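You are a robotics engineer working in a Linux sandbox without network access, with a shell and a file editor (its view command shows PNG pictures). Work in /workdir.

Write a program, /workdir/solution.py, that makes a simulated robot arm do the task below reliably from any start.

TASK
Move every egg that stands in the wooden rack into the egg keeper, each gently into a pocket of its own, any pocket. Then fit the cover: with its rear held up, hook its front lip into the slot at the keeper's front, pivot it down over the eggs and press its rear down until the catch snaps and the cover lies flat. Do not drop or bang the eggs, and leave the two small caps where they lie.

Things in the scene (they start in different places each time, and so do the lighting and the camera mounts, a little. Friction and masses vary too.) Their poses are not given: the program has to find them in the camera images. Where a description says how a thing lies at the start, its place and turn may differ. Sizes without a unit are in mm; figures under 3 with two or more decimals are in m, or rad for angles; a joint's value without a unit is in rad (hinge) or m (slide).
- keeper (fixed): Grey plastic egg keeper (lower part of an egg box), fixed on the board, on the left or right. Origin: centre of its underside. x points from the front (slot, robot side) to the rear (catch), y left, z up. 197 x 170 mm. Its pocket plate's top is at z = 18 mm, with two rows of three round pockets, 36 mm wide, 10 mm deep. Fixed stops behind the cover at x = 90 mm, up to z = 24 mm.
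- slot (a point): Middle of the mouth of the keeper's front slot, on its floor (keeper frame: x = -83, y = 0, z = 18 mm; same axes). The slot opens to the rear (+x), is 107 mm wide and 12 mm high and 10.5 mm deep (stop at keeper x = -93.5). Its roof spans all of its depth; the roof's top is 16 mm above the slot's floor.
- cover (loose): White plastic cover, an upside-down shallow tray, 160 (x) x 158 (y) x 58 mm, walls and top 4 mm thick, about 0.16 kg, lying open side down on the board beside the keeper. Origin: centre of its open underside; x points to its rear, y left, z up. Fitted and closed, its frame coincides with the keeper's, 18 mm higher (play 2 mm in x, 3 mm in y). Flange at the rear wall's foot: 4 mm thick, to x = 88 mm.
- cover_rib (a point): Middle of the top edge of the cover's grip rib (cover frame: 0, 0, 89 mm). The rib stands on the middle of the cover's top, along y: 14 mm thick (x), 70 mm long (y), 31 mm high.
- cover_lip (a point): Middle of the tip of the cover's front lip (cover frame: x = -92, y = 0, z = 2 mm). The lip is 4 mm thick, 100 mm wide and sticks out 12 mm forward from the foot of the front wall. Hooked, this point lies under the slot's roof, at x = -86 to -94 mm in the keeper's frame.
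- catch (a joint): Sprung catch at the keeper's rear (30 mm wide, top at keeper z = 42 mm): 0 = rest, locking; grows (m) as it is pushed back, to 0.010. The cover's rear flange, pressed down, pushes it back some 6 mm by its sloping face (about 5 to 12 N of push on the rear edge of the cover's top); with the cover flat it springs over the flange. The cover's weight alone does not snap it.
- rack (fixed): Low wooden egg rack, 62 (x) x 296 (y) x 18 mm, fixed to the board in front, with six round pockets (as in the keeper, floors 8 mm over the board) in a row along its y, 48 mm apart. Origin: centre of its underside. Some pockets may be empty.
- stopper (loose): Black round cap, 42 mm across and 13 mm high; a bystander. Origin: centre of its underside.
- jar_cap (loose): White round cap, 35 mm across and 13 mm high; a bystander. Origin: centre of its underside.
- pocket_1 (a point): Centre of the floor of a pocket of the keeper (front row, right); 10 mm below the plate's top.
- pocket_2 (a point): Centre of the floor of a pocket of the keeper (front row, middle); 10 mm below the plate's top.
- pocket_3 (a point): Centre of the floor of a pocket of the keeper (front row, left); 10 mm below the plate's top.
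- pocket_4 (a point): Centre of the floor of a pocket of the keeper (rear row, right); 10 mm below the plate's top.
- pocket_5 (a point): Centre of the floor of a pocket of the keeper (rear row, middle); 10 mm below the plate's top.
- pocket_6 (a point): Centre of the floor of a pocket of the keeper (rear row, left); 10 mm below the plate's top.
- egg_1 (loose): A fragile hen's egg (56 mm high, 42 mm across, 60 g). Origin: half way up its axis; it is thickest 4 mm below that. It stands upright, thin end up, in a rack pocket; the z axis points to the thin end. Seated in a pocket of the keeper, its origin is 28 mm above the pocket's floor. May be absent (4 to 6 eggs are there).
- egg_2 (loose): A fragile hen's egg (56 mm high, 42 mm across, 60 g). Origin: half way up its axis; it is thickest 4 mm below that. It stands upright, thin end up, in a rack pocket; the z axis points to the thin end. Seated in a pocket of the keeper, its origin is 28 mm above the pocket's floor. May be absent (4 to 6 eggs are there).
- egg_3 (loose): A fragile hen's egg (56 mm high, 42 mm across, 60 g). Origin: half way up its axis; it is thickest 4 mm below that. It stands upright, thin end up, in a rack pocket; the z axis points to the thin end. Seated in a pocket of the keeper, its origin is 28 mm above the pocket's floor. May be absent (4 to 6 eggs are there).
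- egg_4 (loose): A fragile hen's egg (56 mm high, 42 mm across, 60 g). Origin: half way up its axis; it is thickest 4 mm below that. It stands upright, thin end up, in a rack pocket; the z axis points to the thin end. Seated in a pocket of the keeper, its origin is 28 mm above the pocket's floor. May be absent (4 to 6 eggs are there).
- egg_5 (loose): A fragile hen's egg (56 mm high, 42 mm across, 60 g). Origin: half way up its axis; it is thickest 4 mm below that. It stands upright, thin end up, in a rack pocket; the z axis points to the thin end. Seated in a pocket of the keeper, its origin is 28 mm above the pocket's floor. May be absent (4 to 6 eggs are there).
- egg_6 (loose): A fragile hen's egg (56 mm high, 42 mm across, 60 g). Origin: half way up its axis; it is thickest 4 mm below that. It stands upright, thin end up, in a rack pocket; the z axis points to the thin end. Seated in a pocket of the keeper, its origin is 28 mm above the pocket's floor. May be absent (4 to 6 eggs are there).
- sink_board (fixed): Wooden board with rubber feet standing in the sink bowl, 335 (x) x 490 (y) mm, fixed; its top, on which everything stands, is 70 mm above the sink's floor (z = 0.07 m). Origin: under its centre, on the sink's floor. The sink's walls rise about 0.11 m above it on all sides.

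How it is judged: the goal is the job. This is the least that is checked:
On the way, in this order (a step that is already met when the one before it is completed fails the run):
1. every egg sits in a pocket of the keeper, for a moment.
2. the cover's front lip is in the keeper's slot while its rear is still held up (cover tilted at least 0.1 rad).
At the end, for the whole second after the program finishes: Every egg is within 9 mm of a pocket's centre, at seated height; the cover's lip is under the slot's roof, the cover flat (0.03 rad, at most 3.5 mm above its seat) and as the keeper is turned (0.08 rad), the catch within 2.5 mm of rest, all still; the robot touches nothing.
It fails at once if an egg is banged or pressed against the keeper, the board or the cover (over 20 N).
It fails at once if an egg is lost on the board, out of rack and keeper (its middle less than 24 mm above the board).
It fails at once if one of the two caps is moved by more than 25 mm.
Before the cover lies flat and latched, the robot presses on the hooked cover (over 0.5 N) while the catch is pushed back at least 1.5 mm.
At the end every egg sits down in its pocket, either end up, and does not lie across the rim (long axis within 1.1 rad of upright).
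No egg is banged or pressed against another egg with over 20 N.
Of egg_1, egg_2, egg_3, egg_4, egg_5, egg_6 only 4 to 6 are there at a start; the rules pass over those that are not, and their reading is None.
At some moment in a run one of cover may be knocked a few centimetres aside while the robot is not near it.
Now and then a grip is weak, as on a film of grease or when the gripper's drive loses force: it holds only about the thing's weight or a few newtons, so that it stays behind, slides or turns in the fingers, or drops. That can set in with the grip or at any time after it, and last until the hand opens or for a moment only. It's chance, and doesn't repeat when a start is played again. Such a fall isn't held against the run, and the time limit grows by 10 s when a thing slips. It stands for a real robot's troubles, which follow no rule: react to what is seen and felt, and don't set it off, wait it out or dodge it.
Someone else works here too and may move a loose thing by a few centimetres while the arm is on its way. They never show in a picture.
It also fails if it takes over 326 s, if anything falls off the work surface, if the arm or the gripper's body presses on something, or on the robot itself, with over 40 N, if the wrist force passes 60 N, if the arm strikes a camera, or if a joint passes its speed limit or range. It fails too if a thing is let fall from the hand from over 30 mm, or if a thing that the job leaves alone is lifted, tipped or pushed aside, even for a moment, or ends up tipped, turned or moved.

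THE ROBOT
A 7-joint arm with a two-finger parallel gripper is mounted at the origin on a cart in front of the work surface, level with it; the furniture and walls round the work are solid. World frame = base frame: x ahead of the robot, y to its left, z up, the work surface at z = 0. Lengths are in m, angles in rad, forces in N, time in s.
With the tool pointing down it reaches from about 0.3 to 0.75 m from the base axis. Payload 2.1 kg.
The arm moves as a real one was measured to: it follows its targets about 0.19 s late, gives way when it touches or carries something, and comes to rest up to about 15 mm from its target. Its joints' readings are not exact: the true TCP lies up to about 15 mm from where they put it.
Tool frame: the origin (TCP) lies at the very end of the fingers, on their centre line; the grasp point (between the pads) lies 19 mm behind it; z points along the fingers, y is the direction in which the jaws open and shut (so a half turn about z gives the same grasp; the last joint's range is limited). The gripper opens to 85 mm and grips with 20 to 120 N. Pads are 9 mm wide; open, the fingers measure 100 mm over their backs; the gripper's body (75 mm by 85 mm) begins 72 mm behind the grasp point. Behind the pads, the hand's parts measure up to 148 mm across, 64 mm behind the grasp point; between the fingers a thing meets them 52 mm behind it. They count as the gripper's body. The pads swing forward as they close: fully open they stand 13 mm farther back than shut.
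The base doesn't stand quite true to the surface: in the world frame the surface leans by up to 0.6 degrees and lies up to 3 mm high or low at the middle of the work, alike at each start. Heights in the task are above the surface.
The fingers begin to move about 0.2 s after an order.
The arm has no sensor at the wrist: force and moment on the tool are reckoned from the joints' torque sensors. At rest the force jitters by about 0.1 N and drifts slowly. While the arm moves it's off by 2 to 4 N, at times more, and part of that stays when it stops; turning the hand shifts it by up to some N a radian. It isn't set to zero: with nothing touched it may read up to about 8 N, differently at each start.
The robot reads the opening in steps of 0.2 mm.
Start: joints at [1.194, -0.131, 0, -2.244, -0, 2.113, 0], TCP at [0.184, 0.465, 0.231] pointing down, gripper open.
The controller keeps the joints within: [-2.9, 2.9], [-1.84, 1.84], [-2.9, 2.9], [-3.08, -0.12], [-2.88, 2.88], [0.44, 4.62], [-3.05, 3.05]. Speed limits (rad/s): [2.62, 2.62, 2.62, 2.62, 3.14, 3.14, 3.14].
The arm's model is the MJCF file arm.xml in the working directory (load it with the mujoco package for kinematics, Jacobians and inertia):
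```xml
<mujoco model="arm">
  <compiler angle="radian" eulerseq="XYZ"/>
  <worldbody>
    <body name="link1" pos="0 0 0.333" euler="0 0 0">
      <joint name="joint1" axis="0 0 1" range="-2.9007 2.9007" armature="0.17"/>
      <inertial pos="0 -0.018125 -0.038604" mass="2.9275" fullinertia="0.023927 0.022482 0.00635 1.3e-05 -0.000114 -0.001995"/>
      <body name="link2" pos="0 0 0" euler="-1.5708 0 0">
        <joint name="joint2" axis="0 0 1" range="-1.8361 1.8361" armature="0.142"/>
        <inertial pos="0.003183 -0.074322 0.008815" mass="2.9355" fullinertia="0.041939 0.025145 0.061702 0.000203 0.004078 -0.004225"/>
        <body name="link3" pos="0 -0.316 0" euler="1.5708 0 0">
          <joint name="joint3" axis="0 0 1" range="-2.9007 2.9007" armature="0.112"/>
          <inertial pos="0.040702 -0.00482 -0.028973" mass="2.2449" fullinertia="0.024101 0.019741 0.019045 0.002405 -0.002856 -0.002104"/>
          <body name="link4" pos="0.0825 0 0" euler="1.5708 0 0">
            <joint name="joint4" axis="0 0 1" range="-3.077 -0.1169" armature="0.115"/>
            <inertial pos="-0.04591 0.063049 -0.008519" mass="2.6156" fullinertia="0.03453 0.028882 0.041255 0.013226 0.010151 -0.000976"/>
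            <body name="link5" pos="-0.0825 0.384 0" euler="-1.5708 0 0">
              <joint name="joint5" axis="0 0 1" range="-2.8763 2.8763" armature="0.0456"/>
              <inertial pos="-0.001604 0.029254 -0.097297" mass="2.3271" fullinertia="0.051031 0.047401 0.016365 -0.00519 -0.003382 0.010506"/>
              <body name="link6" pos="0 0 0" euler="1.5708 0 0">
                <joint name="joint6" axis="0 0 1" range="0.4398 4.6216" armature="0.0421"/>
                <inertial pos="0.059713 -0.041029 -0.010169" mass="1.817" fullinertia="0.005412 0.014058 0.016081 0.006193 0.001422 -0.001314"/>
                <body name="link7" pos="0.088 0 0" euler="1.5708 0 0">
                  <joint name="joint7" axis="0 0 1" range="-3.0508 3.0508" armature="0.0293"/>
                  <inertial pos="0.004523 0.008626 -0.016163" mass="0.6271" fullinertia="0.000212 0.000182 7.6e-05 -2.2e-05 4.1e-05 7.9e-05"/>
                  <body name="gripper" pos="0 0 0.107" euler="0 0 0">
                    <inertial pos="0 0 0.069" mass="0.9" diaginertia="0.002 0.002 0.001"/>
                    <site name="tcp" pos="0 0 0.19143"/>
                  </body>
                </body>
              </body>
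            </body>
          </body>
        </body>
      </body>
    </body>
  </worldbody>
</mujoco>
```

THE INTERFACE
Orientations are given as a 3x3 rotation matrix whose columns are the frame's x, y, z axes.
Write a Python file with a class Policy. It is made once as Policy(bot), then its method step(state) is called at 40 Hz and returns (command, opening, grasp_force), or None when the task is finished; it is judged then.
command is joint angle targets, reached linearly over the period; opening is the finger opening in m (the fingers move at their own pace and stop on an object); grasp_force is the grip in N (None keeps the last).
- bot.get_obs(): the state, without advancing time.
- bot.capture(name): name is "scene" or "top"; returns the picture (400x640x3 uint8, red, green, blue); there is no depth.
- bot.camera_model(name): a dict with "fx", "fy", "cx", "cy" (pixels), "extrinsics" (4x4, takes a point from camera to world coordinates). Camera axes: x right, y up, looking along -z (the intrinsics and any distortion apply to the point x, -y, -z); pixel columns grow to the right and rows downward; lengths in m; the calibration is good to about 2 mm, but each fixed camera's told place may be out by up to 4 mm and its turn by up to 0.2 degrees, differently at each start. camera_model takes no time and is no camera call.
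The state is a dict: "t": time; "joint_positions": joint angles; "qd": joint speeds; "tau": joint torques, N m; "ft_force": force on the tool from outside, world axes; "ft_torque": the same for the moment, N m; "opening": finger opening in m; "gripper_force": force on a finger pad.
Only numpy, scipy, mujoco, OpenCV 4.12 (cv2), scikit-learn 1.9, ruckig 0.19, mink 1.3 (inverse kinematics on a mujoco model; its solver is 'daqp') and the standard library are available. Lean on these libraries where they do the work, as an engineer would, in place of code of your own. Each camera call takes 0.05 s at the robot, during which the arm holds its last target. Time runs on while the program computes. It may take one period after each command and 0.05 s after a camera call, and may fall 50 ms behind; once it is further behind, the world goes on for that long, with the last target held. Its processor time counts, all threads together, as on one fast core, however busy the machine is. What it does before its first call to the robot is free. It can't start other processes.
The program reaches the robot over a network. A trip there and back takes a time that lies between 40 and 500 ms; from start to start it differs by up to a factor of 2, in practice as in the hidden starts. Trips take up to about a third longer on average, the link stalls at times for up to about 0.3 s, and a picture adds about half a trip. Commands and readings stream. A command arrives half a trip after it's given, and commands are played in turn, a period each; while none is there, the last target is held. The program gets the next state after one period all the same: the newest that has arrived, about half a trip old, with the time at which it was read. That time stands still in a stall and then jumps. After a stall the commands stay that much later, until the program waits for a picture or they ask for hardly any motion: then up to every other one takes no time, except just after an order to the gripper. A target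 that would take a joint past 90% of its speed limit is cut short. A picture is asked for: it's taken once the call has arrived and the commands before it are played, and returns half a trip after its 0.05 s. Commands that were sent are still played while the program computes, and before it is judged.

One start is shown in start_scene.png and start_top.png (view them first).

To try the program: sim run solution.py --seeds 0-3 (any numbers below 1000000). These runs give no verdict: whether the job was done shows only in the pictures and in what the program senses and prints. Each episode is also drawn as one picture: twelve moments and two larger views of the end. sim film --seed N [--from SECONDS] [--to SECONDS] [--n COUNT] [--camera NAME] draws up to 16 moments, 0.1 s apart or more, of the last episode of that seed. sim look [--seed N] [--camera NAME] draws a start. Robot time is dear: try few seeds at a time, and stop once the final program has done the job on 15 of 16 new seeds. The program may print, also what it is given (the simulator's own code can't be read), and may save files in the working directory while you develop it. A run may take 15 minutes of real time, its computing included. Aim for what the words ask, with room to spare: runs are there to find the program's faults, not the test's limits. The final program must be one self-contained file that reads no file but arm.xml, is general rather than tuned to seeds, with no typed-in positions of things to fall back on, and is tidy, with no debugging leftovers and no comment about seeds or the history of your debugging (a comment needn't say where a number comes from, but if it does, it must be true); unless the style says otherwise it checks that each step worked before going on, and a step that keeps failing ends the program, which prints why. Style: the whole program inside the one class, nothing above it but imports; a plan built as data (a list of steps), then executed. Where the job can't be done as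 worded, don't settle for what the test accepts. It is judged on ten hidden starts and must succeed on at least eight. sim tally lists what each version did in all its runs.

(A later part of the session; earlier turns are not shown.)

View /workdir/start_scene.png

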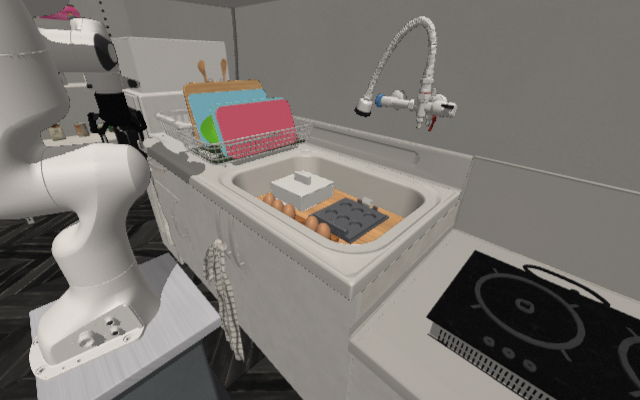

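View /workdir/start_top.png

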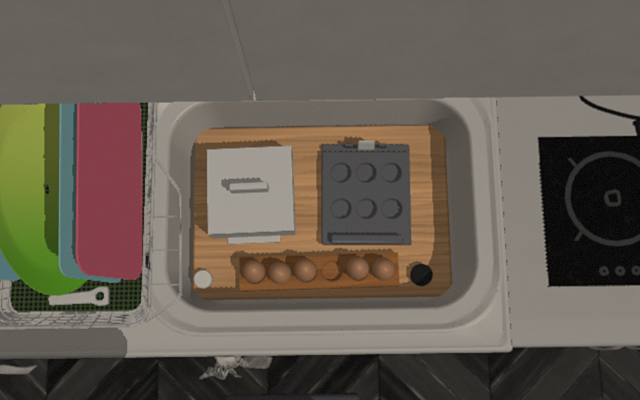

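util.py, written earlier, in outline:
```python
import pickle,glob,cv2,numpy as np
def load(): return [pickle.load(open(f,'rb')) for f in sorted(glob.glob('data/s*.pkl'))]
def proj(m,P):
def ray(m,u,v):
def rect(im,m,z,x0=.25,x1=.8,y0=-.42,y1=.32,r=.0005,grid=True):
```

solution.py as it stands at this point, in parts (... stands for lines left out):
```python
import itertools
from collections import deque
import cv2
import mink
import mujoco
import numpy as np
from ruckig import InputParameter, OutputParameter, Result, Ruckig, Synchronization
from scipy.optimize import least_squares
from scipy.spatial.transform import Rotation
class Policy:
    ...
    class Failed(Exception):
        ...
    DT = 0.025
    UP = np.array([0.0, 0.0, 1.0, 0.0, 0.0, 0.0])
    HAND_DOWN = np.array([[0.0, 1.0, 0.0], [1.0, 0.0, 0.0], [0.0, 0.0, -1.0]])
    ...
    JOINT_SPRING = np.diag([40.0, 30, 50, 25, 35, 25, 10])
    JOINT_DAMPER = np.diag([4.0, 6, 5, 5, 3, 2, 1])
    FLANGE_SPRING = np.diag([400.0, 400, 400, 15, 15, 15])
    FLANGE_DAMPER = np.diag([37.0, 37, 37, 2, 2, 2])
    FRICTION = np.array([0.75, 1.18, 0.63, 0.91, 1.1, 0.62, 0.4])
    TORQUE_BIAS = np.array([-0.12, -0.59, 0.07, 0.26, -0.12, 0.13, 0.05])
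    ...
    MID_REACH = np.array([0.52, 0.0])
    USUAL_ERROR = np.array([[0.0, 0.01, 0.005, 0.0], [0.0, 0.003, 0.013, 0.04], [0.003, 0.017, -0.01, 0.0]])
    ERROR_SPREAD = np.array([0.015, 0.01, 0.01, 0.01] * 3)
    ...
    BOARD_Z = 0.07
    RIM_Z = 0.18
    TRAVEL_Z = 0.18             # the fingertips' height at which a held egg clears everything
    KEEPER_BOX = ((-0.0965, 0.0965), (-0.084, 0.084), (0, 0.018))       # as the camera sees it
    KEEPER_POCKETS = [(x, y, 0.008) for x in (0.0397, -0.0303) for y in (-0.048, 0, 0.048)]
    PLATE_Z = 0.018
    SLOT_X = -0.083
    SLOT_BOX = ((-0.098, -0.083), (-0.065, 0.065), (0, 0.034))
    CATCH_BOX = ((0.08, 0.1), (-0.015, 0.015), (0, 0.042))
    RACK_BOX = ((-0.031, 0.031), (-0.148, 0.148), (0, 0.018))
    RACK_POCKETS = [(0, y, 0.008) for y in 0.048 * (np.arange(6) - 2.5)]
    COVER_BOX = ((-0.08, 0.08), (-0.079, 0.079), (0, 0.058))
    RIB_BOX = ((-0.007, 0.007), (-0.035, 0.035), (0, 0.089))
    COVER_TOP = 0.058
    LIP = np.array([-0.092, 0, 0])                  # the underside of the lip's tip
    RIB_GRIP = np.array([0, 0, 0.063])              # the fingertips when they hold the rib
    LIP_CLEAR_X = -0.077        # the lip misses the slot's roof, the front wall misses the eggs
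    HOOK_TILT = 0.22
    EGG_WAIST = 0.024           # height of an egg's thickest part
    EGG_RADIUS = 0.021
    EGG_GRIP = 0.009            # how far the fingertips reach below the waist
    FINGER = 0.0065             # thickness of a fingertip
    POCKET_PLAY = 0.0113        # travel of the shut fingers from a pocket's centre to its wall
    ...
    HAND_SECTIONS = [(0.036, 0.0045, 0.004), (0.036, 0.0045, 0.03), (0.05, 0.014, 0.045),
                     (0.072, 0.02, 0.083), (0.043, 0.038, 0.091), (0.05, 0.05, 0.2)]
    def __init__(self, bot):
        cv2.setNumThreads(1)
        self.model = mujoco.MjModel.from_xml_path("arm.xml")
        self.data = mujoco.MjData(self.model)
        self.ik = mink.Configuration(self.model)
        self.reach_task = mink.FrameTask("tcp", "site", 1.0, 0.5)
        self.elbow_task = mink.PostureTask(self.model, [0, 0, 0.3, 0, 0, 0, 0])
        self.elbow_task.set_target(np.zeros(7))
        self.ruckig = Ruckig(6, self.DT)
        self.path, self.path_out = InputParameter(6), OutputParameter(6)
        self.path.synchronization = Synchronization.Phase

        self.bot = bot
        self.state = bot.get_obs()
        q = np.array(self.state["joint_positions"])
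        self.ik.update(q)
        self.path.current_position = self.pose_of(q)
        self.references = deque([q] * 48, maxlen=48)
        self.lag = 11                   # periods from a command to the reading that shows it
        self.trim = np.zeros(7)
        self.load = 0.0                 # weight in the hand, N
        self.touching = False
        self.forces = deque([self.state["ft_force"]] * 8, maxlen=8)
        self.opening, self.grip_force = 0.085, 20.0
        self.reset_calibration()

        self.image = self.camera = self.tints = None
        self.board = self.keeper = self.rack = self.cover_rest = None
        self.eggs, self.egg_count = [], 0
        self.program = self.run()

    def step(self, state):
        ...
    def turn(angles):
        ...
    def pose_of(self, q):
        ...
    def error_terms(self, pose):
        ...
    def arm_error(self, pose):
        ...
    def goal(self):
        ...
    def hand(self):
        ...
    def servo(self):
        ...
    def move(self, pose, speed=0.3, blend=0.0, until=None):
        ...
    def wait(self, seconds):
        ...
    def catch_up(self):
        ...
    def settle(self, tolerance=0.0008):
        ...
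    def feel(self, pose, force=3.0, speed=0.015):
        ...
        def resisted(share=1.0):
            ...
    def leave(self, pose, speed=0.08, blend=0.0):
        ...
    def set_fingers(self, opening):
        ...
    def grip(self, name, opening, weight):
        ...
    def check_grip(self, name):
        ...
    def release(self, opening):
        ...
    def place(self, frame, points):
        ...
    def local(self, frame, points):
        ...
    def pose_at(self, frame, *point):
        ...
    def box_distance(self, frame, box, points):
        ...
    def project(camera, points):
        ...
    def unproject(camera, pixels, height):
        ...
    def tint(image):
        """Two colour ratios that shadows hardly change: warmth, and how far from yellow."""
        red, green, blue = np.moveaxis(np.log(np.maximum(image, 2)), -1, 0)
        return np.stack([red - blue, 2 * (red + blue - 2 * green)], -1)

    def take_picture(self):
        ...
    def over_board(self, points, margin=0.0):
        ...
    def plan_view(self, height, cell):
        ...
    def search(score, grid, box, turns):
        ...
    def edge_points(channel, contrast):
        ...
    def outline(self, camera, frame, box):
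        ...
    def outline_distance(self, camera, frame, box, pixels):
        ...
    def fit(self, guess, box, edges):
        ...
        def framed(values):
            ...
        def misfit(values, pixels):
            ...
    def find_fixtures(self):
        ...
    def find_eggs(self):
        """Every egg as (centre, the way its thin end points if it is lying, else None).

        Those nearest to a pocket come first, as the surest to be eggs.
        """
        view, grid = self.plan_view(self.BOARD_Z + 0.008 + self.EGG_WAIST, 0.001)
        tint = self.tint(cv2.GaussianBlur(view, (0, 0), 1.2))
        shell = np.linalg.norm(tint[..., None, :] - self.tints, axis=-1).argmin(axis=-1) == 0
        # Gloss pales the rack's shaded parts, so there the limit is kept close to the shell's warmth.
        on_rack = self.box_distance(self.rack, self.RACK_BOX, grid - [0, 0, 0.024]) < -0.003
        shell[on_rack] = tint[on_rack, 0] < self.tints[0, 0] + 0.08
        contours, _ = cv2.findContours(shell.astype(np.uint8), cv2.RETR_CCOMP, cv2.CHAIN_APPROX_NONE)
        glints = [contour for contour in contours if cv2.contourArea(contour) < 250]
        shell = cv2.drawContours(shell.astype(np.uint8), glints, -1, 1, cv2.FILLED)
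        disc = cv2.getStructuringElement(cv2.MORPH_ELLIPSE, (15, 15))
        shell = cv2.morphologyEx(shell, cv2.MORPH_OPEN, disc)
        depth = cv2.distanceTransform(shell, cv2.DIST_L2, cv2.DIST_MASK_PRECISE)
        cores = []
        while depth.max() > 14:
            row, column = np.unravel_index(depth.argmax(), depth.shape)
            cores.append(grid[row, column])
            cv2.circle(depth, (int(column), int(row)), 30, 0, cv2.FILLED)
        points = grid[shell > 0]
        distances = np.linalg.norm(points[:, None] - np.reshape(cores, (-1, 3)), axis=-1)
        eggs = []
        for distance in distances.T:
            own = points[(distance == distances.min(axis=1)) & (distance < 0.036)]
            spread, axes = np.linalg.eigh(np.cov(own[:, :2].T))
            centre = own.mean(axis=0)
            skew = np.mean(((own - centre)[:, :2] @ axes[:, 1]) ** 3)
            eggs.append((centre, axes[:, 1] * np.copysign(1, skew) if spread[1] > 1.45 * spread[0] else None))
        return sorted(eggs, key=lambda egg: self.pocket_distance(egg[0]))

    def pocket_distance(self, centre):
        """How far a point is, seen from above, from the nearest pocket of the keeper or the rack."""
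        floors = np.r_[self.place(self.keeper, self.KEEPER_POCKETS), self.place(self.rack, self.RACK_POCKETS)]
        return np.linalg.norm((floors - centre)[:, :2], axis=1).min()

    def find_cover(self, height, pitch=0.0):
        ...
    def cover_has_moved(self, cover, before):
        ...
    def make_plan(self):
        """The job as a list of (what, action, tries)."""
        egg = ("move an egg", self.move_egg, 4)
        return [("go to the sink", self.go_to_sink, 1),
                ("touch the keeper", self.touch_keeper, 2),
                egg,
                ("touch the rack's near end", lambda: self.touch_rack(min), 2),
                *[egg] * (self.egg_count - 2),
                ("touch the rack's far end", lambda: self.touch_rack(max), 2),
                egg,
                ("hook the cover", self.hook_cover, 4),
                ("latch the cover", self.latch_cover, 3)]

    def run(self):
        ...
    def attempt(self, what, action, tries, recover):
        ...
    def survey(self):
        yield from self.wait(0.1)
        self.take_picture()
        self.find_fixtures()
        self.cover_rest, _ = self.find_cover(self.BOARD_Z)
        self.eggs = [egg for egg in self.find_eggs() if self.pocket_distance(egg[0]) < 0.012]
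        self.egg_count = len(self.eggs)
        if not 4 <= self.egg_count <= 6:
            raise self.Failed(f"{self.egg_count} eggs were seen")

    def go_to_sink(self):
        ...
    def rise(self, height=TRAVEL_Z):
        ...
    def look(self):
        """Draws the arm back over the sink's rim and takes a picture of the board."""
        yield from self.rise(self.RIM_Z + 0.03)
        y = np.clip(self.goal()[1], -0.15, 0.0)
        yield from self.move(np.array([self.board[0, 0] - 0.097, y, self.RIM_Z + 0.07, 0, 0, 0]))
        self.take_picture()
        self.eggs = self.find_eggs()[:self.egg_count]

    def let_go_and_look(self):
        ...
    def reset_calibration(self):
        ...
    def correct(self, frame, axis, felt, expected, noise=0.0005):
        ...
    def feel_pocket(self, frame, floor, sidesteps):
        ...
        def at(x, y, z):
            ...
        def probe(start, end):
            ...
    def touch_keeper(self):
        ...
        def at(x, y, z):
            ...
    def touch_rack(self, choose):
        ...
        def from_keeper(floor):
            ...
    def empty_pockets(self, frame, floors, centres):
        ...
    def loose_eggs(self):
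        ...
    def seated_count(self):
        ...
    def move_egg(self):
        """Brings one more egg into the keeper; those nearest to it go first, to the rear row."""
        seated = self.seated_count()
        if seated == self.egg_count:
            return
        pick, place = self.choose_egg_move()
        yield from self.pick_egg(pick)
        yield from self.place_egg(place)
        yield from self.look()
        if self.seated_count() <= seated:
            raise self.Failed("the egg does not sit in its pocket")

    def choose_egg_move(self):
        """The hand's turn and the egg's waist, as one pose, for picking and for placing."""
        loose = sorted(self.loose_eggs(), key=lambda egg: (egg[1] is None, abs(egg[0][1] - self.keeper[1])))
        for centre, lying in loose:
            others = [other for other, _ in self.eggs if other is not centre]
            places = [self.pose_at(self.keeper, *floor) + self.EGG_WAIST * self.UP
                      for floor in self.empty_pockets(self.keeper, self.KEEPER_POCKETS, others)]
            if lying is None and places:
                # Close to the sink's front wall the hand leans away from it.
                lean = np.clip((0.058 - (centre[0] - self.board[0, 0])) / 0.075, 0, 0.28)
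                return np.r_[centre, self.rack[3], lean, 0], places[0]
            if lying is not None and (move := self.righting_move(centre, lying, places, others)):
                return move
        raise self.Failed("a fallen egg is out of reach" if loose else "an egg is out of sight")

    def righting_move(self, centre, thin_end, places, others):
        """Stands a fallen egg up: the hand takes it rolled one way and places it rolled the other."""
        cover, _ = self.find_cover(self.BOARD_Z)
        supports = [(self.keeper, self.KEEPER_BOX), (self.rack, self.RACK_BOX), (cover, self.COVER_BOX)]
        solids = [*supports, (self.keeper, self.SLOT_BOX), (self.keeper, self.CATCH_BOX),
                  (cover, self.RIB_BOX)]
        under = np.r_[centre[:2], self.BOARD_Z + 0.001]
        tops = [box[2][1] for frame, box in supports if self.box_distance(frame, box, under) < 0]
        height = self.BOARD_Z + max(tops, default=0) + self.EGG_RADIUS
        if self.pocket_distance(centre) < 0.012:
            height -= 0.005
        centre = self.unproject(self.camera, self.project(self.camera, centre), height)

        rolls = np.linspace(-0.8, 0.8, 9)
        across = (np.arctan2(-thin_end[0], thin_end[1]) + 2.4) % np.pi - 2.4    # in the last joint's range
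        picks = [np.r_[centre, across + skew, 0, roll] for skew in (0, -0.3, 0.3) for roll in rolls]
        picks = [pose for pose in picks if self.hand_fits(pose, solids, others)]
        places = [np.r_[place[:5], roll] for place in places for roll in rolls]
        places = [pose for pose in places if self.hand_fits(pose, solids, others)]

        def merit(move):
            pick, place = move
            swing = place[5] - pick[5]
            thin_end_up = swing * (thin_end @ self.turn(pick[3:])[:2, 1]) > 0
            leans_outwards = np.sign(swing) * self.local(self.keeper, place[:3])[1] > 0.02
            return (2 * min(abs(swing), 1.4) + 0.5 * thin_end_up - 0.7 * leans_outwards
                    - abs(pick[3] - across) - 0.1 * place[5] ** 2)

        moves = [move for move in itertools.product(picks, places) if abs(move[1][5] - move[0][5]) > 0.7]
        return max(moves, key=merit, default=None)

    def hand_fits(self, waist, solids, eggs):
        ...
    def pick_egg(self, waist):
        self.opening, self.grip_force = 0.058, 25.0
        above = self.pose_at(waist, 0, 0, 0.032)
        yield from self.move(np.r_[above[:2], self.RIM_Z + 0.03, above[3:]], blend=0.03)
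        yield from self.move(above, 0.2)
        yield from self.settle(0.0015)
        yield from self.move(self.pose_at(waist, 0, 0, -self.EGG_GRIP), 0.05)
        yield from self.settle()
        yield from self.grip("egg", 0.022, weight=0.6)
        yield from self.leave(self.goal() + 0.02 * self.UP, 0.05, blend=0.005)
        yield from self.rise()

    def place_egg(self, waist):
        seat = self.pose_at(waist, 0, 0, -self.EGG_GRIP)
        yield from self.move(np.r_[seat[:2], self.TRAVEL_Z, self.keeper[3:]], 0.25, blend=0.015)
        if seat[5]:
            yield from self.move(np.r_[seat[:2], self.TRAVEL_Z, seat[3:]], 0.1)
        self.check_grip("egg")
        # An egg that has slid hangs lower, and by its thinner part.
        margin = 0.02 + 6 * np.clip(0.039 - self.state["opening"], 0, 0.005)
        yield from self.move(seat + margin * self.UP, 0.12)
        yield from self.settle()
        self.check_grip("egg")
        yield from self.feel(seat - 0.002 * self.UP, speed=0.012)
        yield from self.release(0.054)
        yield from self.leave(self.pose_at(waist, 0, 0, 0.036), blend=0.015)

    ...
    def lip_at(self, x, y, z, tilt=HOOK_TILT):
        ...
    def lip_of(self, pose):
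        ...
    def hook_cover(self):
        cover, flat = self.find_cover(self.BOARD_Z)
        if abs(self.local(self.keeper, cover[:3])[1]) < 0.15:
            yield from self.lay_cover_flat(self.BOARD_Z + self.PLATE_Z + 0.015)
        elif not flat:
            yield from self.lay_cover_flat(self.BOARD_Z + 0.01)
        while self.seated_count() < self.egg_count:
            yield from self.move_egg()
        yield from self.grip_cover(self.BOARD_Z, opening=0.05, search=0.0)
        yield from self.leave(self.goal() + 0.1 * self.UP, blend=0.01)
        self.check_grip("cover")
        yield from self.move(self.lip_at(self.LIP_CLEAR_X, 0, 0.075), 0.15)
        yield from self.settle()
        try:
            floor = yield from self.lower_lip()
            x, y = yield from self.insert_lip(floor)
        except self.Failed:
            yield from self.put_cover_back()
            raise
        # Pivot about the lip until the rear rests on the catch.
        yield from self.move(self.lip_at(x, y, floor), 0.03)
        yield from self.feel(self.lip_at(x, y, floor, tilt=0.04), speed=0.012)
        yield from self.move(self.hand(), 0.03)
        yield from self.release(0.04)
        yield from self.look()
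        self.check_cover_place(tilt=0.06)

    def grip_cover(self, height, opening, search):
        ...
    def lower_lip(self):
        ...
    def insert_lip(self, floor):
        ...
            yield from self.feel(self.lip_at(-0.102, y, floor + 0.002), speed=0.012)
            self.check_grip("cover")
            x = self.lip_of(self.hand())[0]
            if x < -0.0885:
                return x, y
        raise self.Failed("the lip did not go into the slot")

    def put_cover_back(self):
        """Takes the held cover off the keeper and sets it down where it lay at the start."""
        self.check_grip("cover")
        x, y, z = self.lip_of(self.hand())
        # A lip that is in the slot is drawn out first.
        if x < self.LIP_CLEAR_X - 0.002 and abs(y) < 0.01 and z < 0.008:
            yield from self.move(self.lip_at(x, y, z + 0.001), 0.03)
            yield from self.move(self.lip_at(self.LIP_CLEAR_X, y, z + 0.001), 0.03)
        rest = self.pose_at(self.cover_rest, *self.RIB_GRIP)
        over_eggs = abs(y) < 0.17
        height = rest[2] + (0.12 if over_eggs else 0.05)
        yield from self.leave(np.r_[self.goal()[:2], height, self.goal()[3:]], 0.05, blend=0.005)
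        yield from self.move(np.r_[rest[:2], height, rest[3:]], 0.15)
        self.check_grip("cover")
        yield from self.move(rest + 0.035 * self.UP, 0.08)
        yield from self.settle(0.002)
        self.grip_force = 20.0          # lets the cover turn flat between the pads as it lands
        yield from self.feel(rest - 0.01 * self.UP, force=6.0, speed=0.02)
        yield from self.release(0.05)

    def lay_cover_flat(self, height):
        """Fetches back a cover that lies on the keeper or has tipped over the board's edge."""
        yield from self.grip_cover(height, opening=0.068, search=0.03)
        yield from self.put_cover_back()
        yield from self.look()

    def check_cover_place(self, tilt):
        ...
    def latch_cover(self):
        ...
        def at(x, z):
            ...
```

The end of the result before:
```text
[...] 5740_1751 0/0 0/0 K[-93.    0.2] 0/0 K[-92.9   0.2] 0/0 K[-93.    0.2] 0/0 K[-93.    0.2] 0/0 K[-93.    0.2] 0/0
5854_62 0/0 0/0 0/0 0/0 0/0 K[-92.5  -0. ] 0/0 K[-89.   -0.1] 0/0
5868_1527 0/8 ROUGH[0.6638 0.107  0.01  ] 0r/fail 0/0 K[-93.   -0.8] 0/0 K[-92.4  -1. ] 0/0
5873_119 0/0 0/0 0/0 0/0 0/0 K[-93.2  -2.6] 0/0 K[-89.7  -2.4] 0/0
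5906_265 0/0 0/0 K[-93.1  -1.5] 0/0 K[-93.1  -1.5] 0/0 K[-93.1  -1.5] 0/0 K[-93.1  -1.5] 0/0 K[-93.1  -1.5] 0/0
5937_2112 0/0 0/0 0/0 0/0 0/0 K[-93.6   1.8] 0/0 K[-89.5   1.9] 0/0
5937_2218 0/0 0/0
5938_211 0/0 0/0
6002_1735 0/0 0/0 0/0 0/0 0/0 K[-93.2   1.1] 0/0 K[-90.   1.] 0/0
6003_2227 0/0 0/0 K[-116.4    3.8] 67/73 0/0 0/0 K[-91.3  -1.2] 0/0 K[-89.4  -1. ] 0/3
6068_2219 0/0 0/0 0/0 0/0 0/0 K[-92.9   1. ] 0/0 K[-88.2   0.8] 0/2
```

```bash
cd /workdir; time sim run solution.py --seeds 200-203
```

```text
seed 200: ran (162.09 s, 2.22 s of it while the program computed)
  peaks (forces smoothed over 0.04 s; joint_speed as a share of its limit): {'wrist_N': 18.4, 'joint_speed': 0.6}
  printed:
    Done: 4 eggs are in the keeper and the cover is latched.
seed 201: ran (186.61 s, 1.93 s of it while the program computed)
  peaks (forces smoothed over 0.04 s; joint_speed as a share of its limit): {'wrist_N': 17.3, 'joint_speed': 0.6}; upsets: ['cover knocked at 38.1 s']
  printed:
    Done: 6 eggs are in the keeper and the cover is latched.
seed 202: ran (177.77 s, 2.15 s of it while the program computed)
  peaks (forces smoothed over 0.04 s; joint_speed as a share of its limit): {'wrist_N': 17.67, 'joint_speed': 0.6}; upsets: ['cover knocked at 19.4 s']
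  printed:
    30 s: could not move an egg: the grip on the egg is weak.
    Done: 5 eggs are in the keeper and the cover is latched.
seed 203: ran (200.62 s, 2.45 s of it while the program computed)
  peaks (forces smoothed over 0.04 s; joint_speed as a share of its limit): {'wrist_N': 16.72, 'joint_speed': 0.6}; upsets: ['cover knocked at 23.1 s', 'cover was moved 23 mm at 153.2 s']
  printed:
    59 s: could not move an egg: the grip on the egg is weak.
    Done: 6 eggs are in the keeper and the cover is latched.
seed 200 drawn, picture: /workdir/pics/film_59_200.png
seed 201 drawn, picture: /workdir/pics/film_59_201.png
seed 202 drawn, picture: /workdir/pics/film_59_202.png
seed 203 drawn, picture: /workdir/pics/film_59_203.png
4 run

real	23m33.869s
user	0m0.091s
sys	0m0.035s
```

```bash
cd /workdir; cat > ends.py <<'E'
import cv2,glob,sys,numpy as np
O=[]
for s in sys.argv[1:]:
    im=cv2.imread(sorted(glob.glob(f'pics/film_*_{s}.png'))[-1]);o=np.hstack([im[760:1030,110:470],cv2.resize(im[840:975,820:1000],(360,270),interpolation=cv2.INTER_CUBIC)]);cv2.putText(o,s,(5,20),0,.7,(0,0,255),2);O.append(o)
cv2.imwrite('pics/ends.png',np.vstack([np.hstack(O[i:i+2]) for i in range(0,len(O),2)]))
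E
python ends.py 200 201 202 203
```

View /workdir/pics/ends.png

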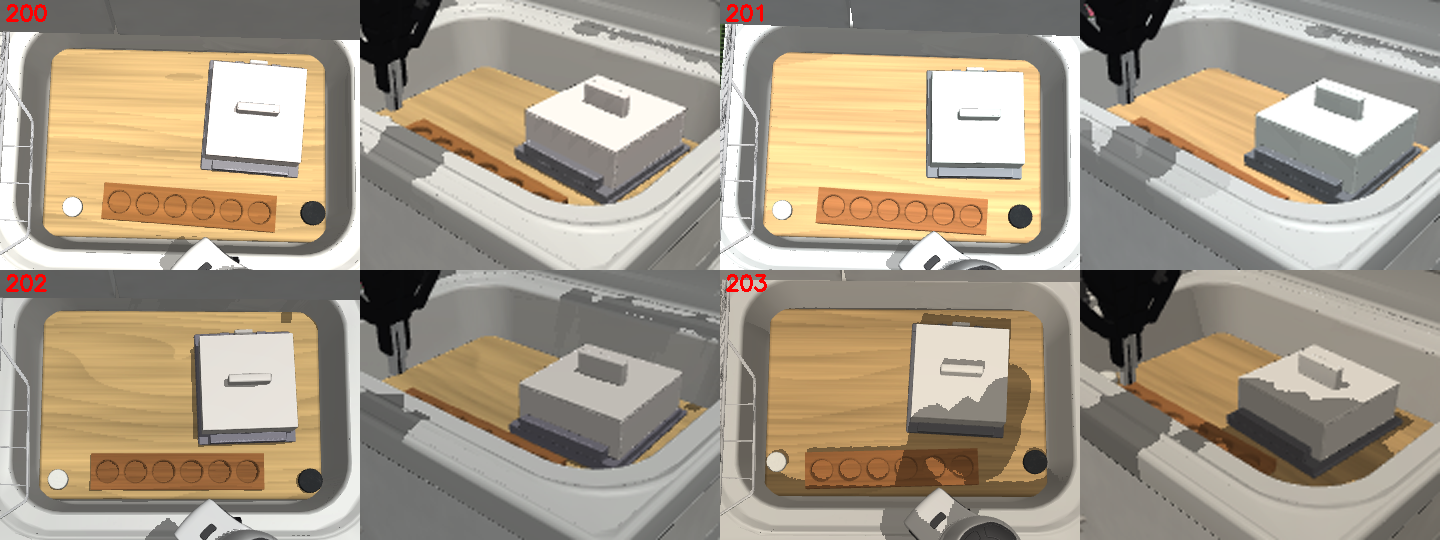

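```bash
cd /workdir; sim run solution.py --seeds 204-207 | grep -v drawn
```

```text
seed 204: ran (206.09 s, 2.63 s of it while the program computed)
  peaks (forces smoothed over 0.04 s; joint_speed as a share of its limit): {'wrist_N': 19.34, 'joint_speed': 0.6}; upsets: ['cover knocked at 49.4 s']
  printed:
    89 s: could not move an egg: the grip on the egg is weak.
    97 s: could not move an egg: the grip on the egg is weak.
    Done: 6 eggs are in the keeper and the cover is latched.
seed 205: ran (173.54 s, 2.76 s of it while the program computed)
  peaks (forces smoothed over 0.04 s; joint_speed as a share of its limit): {'wrist_N': 19.14, 'joint_speed': 0.6}; upsets: ['cover was moved 21 mm at 5.6 s', 'cover knocked at 43.7 s']
  printed:
    107 s: could not move an egg: the grip on the egg is weak.
    Done: 4 eggs are in the keeper and the cover is latched.
seed 206: ran (195.09 s, 2.86 s of it while the program computed)
  peaks (forces smoothed over 0.04 s; joint_speed as a share of its limit): {'wrist_N': 13.37, 'joint_speed': 0.6}; upsets: ['cover knocked at 51.0 s', 'cover was moved 22 mm at 146.3 s']
  printed:
    Done: 6 eggs are in the keeper and the cover is latched.
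seed 207: ran (187.82 s, 2.38 s of it while the program computed)
  peaks (forces smoothed over 0.04 s; joint_speed as a share of its limit): {'wrist_N': 15.17, 'joint_speed': 0.6}; upsets: ['cover was moved 16 mm at 3.7 s', 'cover knocked at 9.6 s']
  printed:
    Done: 6 eggs are in the keeper and the cover is latched.
4 run
```

```bash
cd /workdir; sim run solution.py --seeds 208-211 | grep -v drawn; python ends.py 204 205 206 207 208 209 210 211
```

View /workdir/pics/ends.png

```text
seed 208: ran (157.92 s, 2.14 s of it while the program computed)
  peaks (forces smoothed over 0.04 s; joint_speed as a share of its limit): {'wrist_N': 16.98, 'joint_speed': 0.6}; upsets: ['cover knocked at 39.4 s']
  printed:
    Done: 4 eggs are in the keeper and the cover is latched.
seed 209: ran (157.33 s, 2.26 s of it while the program computed)
  peaks (forces smoothed over 0.04 s; joint_speed as a share of its limit): {'wrist_N': 22.43, 'joint_speed': 0.6}
  printed:
    Done: 4 eggs are in the keeper and the cover is latched.
seed 210: ran (185.12 s, 2.33 s of it while the program computed)
  peaks (forces smoothed over 0.04 s; joint_speed as a share of its limit): {'wrist_N': 25.95, 'joint_speed': 0.6}; upsets: ['cover knocked at 18.4 s', 'cover was moved 23 mm at 71.2 s']
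  printed:
    134 s: could not move an egg: the egg is not in the fingers.
    147 s: could not move an egg: the egg is not in the fingers.
    160 s: could not move an egg: the egg is not in the fingers.
    182 s: could not move an egg: the egg does not sit in its pocket.
    Giving up: could not move an egg in 4 tries.
seed 211: ran (164.57 s, 2.06 s of it while the program computed)
  peaks (forces smoothed over 0.04 s; joint_speed as a share of its limit): {'wrist_N': 14.95, 'joint_speed': 0.6}; upsets: ['cover knocked at 18.3 s', 'cover was moved 22 mm at 73.6 s']
  printed:
    Done: 4 eggs are in the keeper and the cover is latched.
4 run
```

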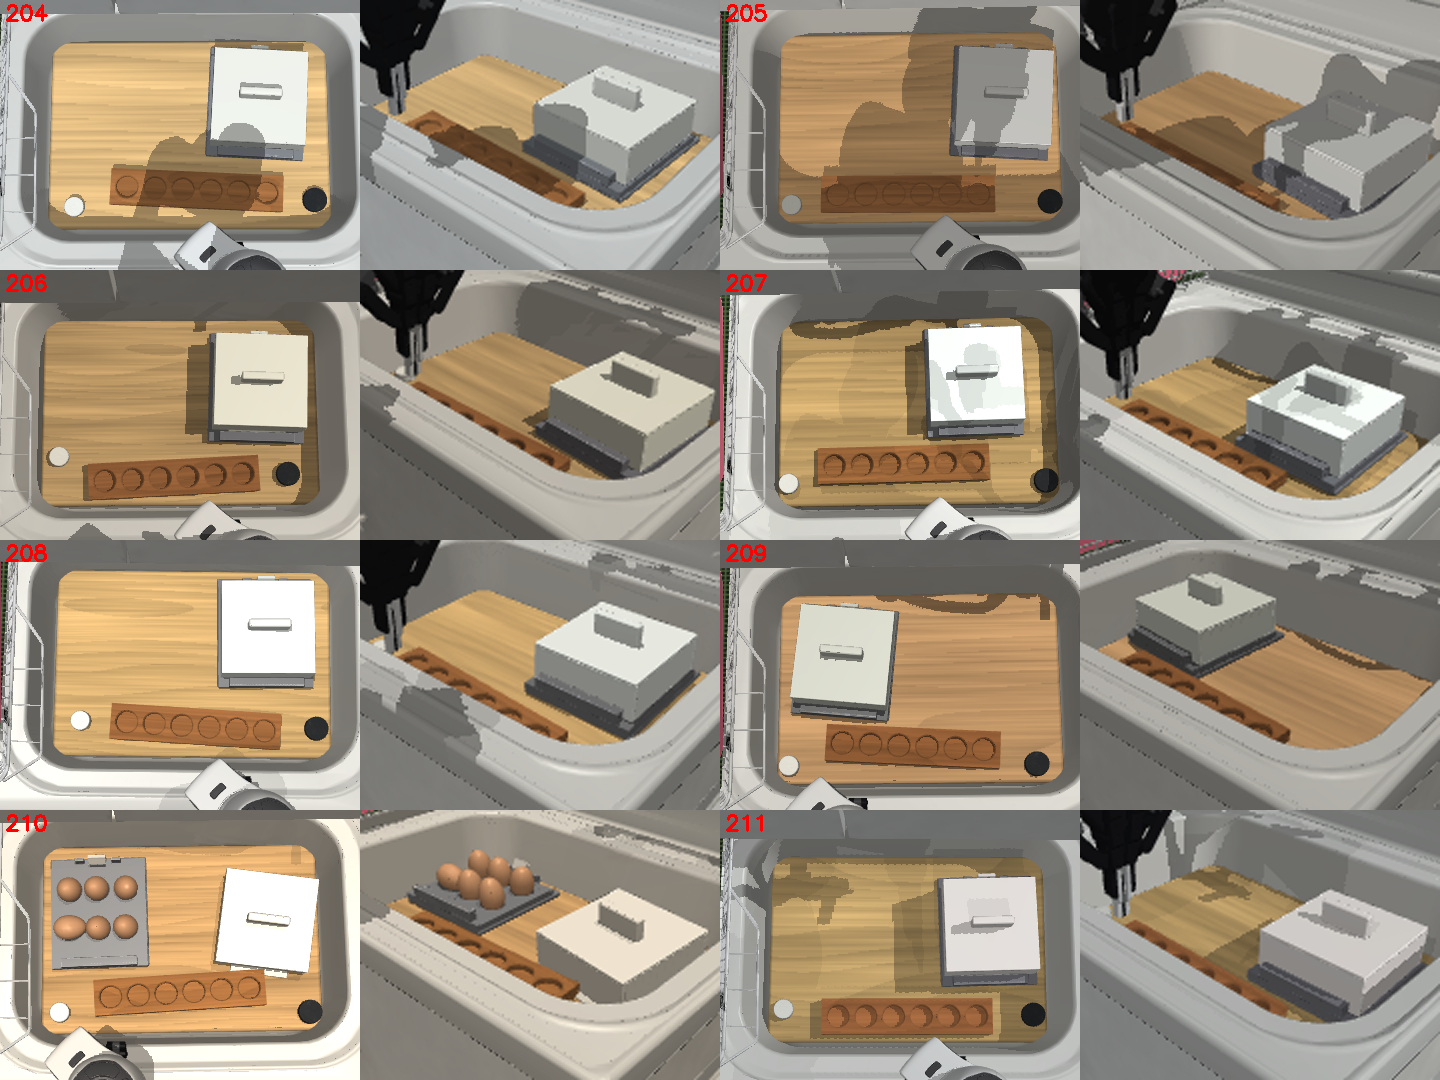

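```bash
cd /workdir; sim film --seed 210 --from 112 --to 135 --n 12 --camera scene; sim film --seed 210 --from 112 --to 184 --n 12 --camera top; ls -t pics | head -3
```

```text
picture: /workdir/pics/part_0_210.png
picture: /workdir/pics/part_1_210.png
part_1_210.png
part_0_210.png
ends.png
```

View /workdir/pics/part_0_210.png

View /workdir/pics/part_1_210.png

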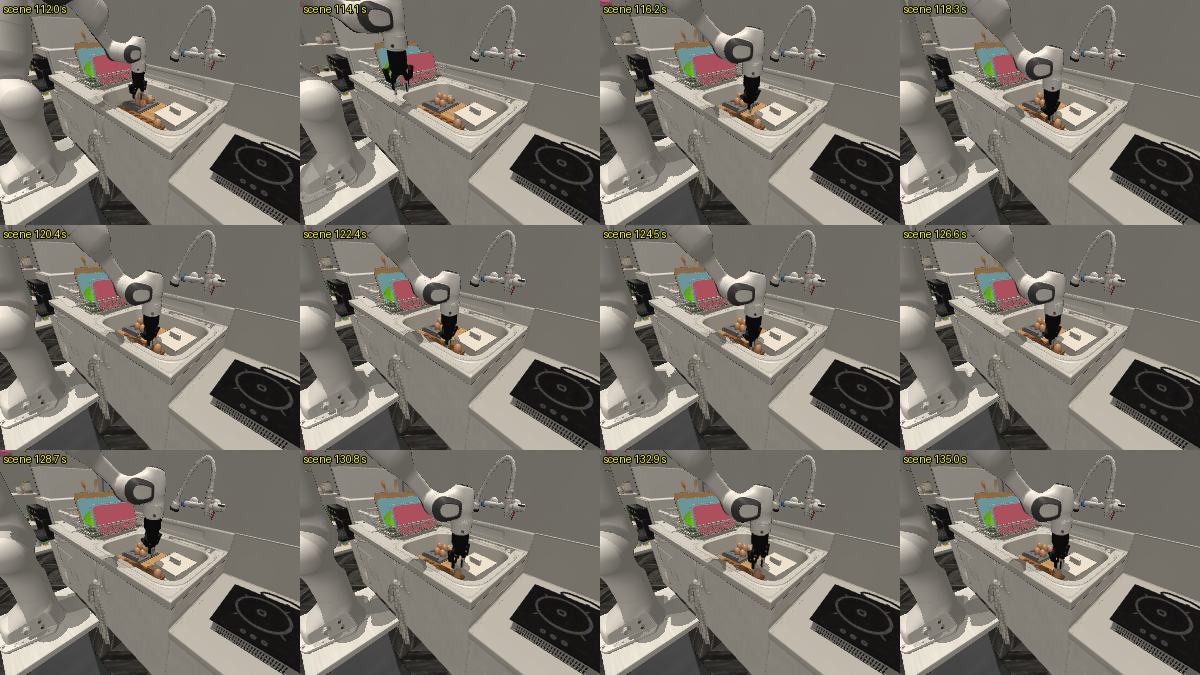

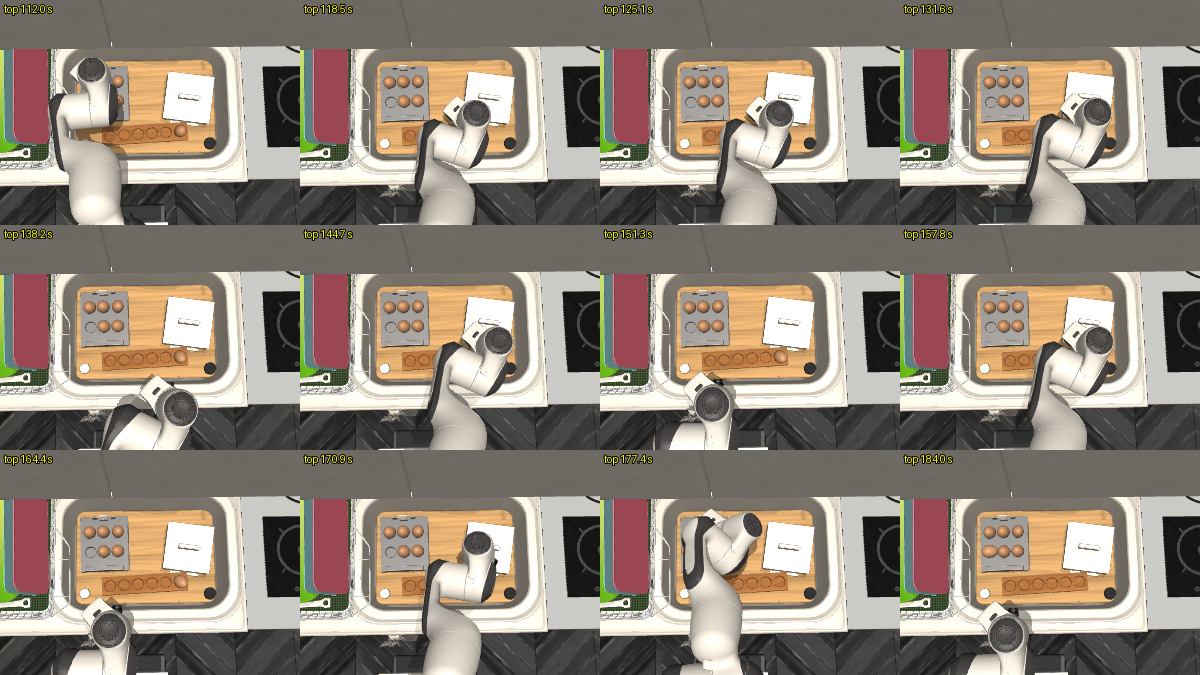

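```bash
cd /workdir; python - <<'E'
s=open('solution.py').read()
def rep(a,b):
    global s
    assert s.count(a)==1,a
    s=s.replace(a,b)
rep("        self.cover_rest, _ = self.find_cover(self.BOARD_Z)\n","")
rep("self.board = self.keeper = self.rack = self.cover_rest = None","self.board = self.keeper = self.rack = None")
rep('''        pick, place = self.choose_egg_move()
''','''        pick, place = self.choose_egg_move()
        if self.cover_in_way(pick):
            yield from self.park_cover(self.BOARD_Z + 0.01)
            pick, place = self.choose_egg_move()
''')
rep("    def choose_egg_move(",'''    def cover_in_way(self, waist):
        """Whether the cover has come so near an egg that the fingers' links would land on it."""
        cover, _ = self.find_cover(self.BOARD_Z)
        links = self.place(waist, [(x, y, 0.018) for x in (-0.06, 0.06) for y in (-0.02, 0, 0.02)])
        return self.box_distance(cover, self.COVER_BOX, links).min() < 0

    def choose_egg_move(''')
rep('''        yield from self.settle()
        yield from self.grip("egg"''','''        yield from self.settle()
        if np.linalg.norm((self.hand() - self.goal())[:3]) > 0.004:
            raise self.Failed("the hand is blocked on its way round the egg")
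        yield from self.grip("egg"''')
s=s.replace("lay_cover_flat","park_cover").replace("put_cover_back","set_cover_aside")
rep('"""Fetches back a cover that lies on the keeper or has tipped over the board\'s edge."""','"""Lays the cover flat on free board, when it is in the way, tipped, or askew on the keeper."""')
rep('''"""Takes the held cover off the keeper and sets it down where it lay at the start."""''','''"""Sets the held cover down beside the keeper, well back from the rack."""''')
rep('''        rest = self.pose_at(self.cover_rest, *self.RIB_GRIP)
''','''        far_edge = max(self.board[:, 1], key=lambda edge: abs(edge - self.keeper[1]))
        near_edge = self.keeper[1] + np.copysign(self.KEEPER_BOX[1][1], far_edge - self.keeper[1])
        rest = np.array([self.board[1, 0] - 0.105, (near_edge + far_edge) / 2,
                         self.BOARD_Z + self.RIB_GRIP[2], 0, 0, 0])
''')
rep('self.move_egg, 4)','self.move_egg, 5)')
open('solution.py','w').write(s)
E
cat > pw.py <<'E'
from util import *
from solution import Policy
o=[]
for d in load():
    p=Policy.__new__(Policy);p.image=d['top'].astype(np.float32);p.camera=d['top_m'];p.find_fixtures();E=p.find_eggs();c=p.find_cover(.07);p.find_cover=lambda h:c
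    w=sum(p.cover_in_way(np.r_[e[0],p.rack[3],0,0]) for e in E)
    far=max(p.board[:,1],key=lambda e:abs(e-p.keeper[1]));near=p.keeper[1]+np.copysign(.084,far-p.keeper[1]);r=np.array([p.board[1,0]-.105,(near+far)/2,.07,0,0,0])
    gap=p.box_distance(p.keeper,p.KEEPER_BOX,p.place(r,[(x,y,.001) for x in np.linspace(-.08,.08,5) for y in(-.079,.079)])).min()
    p.find_cover=lambda h:(r,True);o.append((int(w),int(sum(p.cover_in_way(np.r_[e[0],p.rack[3],0.2,0]) for e in E)),round(gap*1000)))
print(o)
E
python pw.py && sim run solution.py --seeds 210 | grep -v drawn
```

```text
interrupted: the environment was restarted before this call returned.
```

Call bash:
```json
{"restart": true}
```

```bash
cd /workdir; ls -la --time-style=full-iso *.py /tmp/t.py; grep -n "cover_in_way\|park_cover\|cover_rest\|lay_cover_flat\|move_egg, " solution.py; sha256sum solution.py; timeout 40 sim tally
```

```text
-rw-r--r-- 1 agent agent 45194 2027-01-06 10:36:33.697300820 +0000 /tmp/t.py
-rw-r--r-- 1 agent agent   695 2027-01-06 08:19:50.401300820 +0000 a1.py
-rw-r--r-- 1 agent agent  1565 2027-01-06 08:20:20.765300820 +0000 a2.py
-rw-r--r-- 1 agent agent  1476 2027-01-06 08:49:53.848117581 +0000 a3.py
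-rw-r--r-- 1 agent agent 47126 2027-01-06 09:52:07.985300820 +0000 dev.py
-rw-r--r-- 1 agent agent  2164 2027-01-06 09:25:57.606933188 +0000 devtail.py
-rw-r--r-- 1 agent agent   376 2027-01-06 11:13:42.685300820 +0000 ends.py
-rw-r--r-- 1 agent agent  2750 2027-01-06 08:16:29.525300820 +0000 exp1.py
-rw-r--r-- 1 agent agent  1305 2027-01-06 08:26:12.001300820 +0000 exp2.py
-rw-r--r-- 1 agent agent  1083 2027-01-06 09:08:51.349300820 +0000 exp3.py
-rw-r--r-- 1 agent agent    98 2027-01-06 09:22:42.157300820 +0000 exp4.py
-rw-r--r-- 1 agent agent   578 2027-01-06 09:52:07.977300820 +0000 exp5.py
-rw-r--r-- 1 agent agent   460 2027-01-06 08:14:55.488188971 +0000 f.py
-rw-r--r-- 1 agent agent  2698 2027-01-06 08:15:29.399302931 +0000 g.py
-rw-r--r-- 1 agent agent  1606 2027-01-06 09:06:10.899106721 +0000 k.py
-rw-r--r-- 1 agent agent  1080 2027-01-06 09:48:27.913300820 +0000 pc.py
-rw-r--r-- 1 agent agent  1045 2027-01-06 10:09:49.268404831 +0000 pe.py
-rw-r--r-- 1 agent agent   651 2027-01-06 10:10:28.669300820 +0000 pf.py
-rw-r--r-- 1 agent agent  1352 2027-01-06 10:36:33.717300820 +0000 pg.py
-rw-r--r-- 1 agent agent   750 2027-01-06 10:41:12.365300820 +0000 ph.py
-rw-r--r-- 1 agent agent   588 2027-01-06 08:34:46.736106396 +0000 pl.py
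-rw-r--r-- 1 agent agent   216 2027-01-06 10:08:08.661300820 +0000 probe.py
-rw-r--r-- 1 agent agent  1231 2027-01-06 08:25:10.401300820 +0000 pv.py
-rw-r--r-- 1 agent agent   734 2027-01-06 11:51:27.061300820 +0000 pw.py
-rw-r--r-- 1 agent agent 44935 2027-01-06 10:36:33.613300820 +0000 sol_prev.py
-rw-r--r-- 1 agent agent 46422 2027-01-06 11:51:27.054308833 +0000 solution.py
-rw-r--r-- 1 agent agent  2162 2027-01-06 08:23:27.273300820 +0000 sur.py
-rw-r--r-- 1 agent agent   832 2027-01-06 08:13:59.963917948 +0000 tri.py
-rw-r--r-- 1 agent agent  2044 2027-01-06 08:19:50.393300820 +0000 util.py
-rw-r--r-- 1 agent agent   545 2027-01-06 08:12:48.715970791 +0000 v.py
491:        egg = ("move an egg", self.move_egg, 5)
663:        if self.cover_in_way(pick):
664:            yield from self.park_cover(self.BOARD_Z + 0.01)
672:    def cover_in_way(self, waist):
781:            yield from self.park_cover(self.BOARD_Z + self.PLATE_Z + 0.015)
783:            yield from self.park_cover(self.BOARD_Z + 0.01)
874:    def park_cover(self, height):
0c454ce7baa49aebf19407745ad7ba1e1d9b2e690e03bb469a8add31cb48dcbc  solution.py
version 1, probe.py: 12 runs, on seeds 0-11; peak wrist force 0 N, highest fall 0 mm, largest shift of a thing to be left alone 0 mm
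version 2, exp1.py: 1 runs, on seeds 2; peak wrist force 22 N, highest fall 0 mm, largest shift of a thing to be left alone 0 mm
version 3, dev.py: 2 runs, on seeds 2-3; peak wrist force 14 N, highest fall 0 mm, largest shift of a thing to be left alone 0 mm
version 4, dev.py: 2 runs, on seeds 0-1; peak wrist force 24 N, highest fall 0 mm, largest shift of a thing to be left alone 0 mm
version 5, dev.py: 4 runs, on seeds 1,4-6; peak wrist force 23 N, highest fall 0 mm, largest shift of a thing to be left alone 0 mm
version 6, dev.py: 3 runs, on seeds 7-9; peak wrist force 10 N, highest fall 20 mm, largest shift of a thing to be left alone 0 mm
version 7, dev.py: 1 runs, on seeds 8; peak wrist force 8 N, highest fall 0 mm, largest shift of a thing to be left alone 0 mm
version 8, dev.py: 4 runs, on seeds 8,10-12; peak wrist force 16 N, highest fall 0 mm, largest shift of a thing to be left alone 0 mm
version 9, dev.py: 2 runs, on seeds 8,10; peak wrist force 19 N, highest fall 13 mm, largest shift of a thing to be left alone 0 mm
version 10, probe.py: 24 runs, on seeds 100-123; peak wrist force 0 N, highest fall 0 mm, largest shift of a thing to be left alone 0 mm
version 11, solution.py: 12 runs, on seeds 200-211; peak wrist force 26 N, highest fall 1 mm, largest shift of a thing to be left alone 0 mm
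version 12, solution.py as it stands: 1 runs, on seeds 210; peak wrist force 8 N, highest fall 0 mm, largest shift of a thing to be left alone 0 mm
```

```bash
cd /workdir; cp solution.py unproven_cover_fix.py; python - <<'E'
s=open('/tmp/t.py').read().replace("+ LIM","+ 0.08")
def rep(a,b):
    global s
    assert a in s,a
    s=s.replace(a,b)
rep('''else None))
        return eggs
''','''else None))
        return sorted(eggs, key=lambda egg: self.pocket_distance(egg[0]))

    def pocket_distance(self, centre):
        """How far a point is, seen from above, from the nearest pocket of the keeper or the rack."""
        floors = np.r_[self.place(self.keeper, self.KEEPER_POCKETS), self.place(self.rack, self.RACK_POCKETS)]
        return np.linalg.norm((floors - centre)[:, :2], axis=1).min()
''')
rep('''"""Every egg as (centre, the way its thin end points if it is lying, else None)."""''','''"""Every egg as (centre, the way its thin end points if it is lying, else None).

        Those nearest to a pocket come first, as the surest to be eggs.
        """''')
rep('''        floors = np.r_[self.place(self.keeper, self.KEEPER_POCKETS), self.place(self.rack, self.RACK_POCKETS)]
        if np.linalg.norm((floors - centre)[:, :2], axis=1).min() < 0.012:
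''','''        if self.pocket_distance(centre) < 0.012:
''')
rep('''        self.eggs = self.find_eggs()
        self.egg_count''','''        self.eggs = [egg for egg in self.find_eggs() if self.pocket_distance(egg[0]) < 0.012]
        self.egg_count''')
rep('''        self.take_picture()
        self.eggs = self.find_eggs()
''','''        self.take_picture()
        self.eggs = self.find_eggs()[:self.egg_count]
''')
rep("Two colour ratios that shadows leave alone","Two colour ratios that shadows hardly change")
open('solution.py','w').write(s)
E
python -c "import solution; print('imports')"; timeout 40 sim tally | tail -2
grep -n -i "print(\|seed\|debug\|pickle\|open(" solution.py; grep -n "^[a-zA-Z]" solution.py
for f in $(grep -l "seed 210" /tmp/bash_jobs.*/*/stdout 2>/dev/null); do echo "== $f"; grep -A6 "seed 210" $f | cut -c1-170; done; ls -lt pics | head -4
```

```text
imports
version 11, solution.py as it stands: 12 runs, on seeds 200-211; peak wrist force 26 N, highest fall 1 mm, largest shift of a thing to be left alone 0 mm
version 12, solution.py: 1 runs, on seeds 210; peak wrist force 8 N, highest fall 0 mm, largest shift of a thing to be left alone 0 mm
509:        print(f"Done: {self.egg_count} eggs are in the keeper and the cover is latched.")
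517:                print(f"{self.state['t']:.0f} s: could not {what}: {reason}.")
519:        print(f"Giving up: could not {what} in {tries} tries.")
574:            print(f"Ignoring a touch {1000 * surprise:.0f} mm from where it was expected.")
1:import itertools
2:from collections import deque
4:import cv2
5:import mink
6:import mujoco
7:import numpy as np
8:from ruckig import InputParameter, OutputParameter, Result, Ruckig, Synchronization
9:from scipy.optimize import least_squares
10:from scipy.spatial.transform import Rotation
13:class Policy:
total 37496
-rw-r--r-- 1 agent agent  370105 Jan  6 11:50 part_1_210.png
-rw-r--r-- 1 agent agent  390570 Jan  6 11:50 part_0_210.png
-rw-r--r-- 1 agent agent 1507199 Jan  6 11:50 ends.png
```

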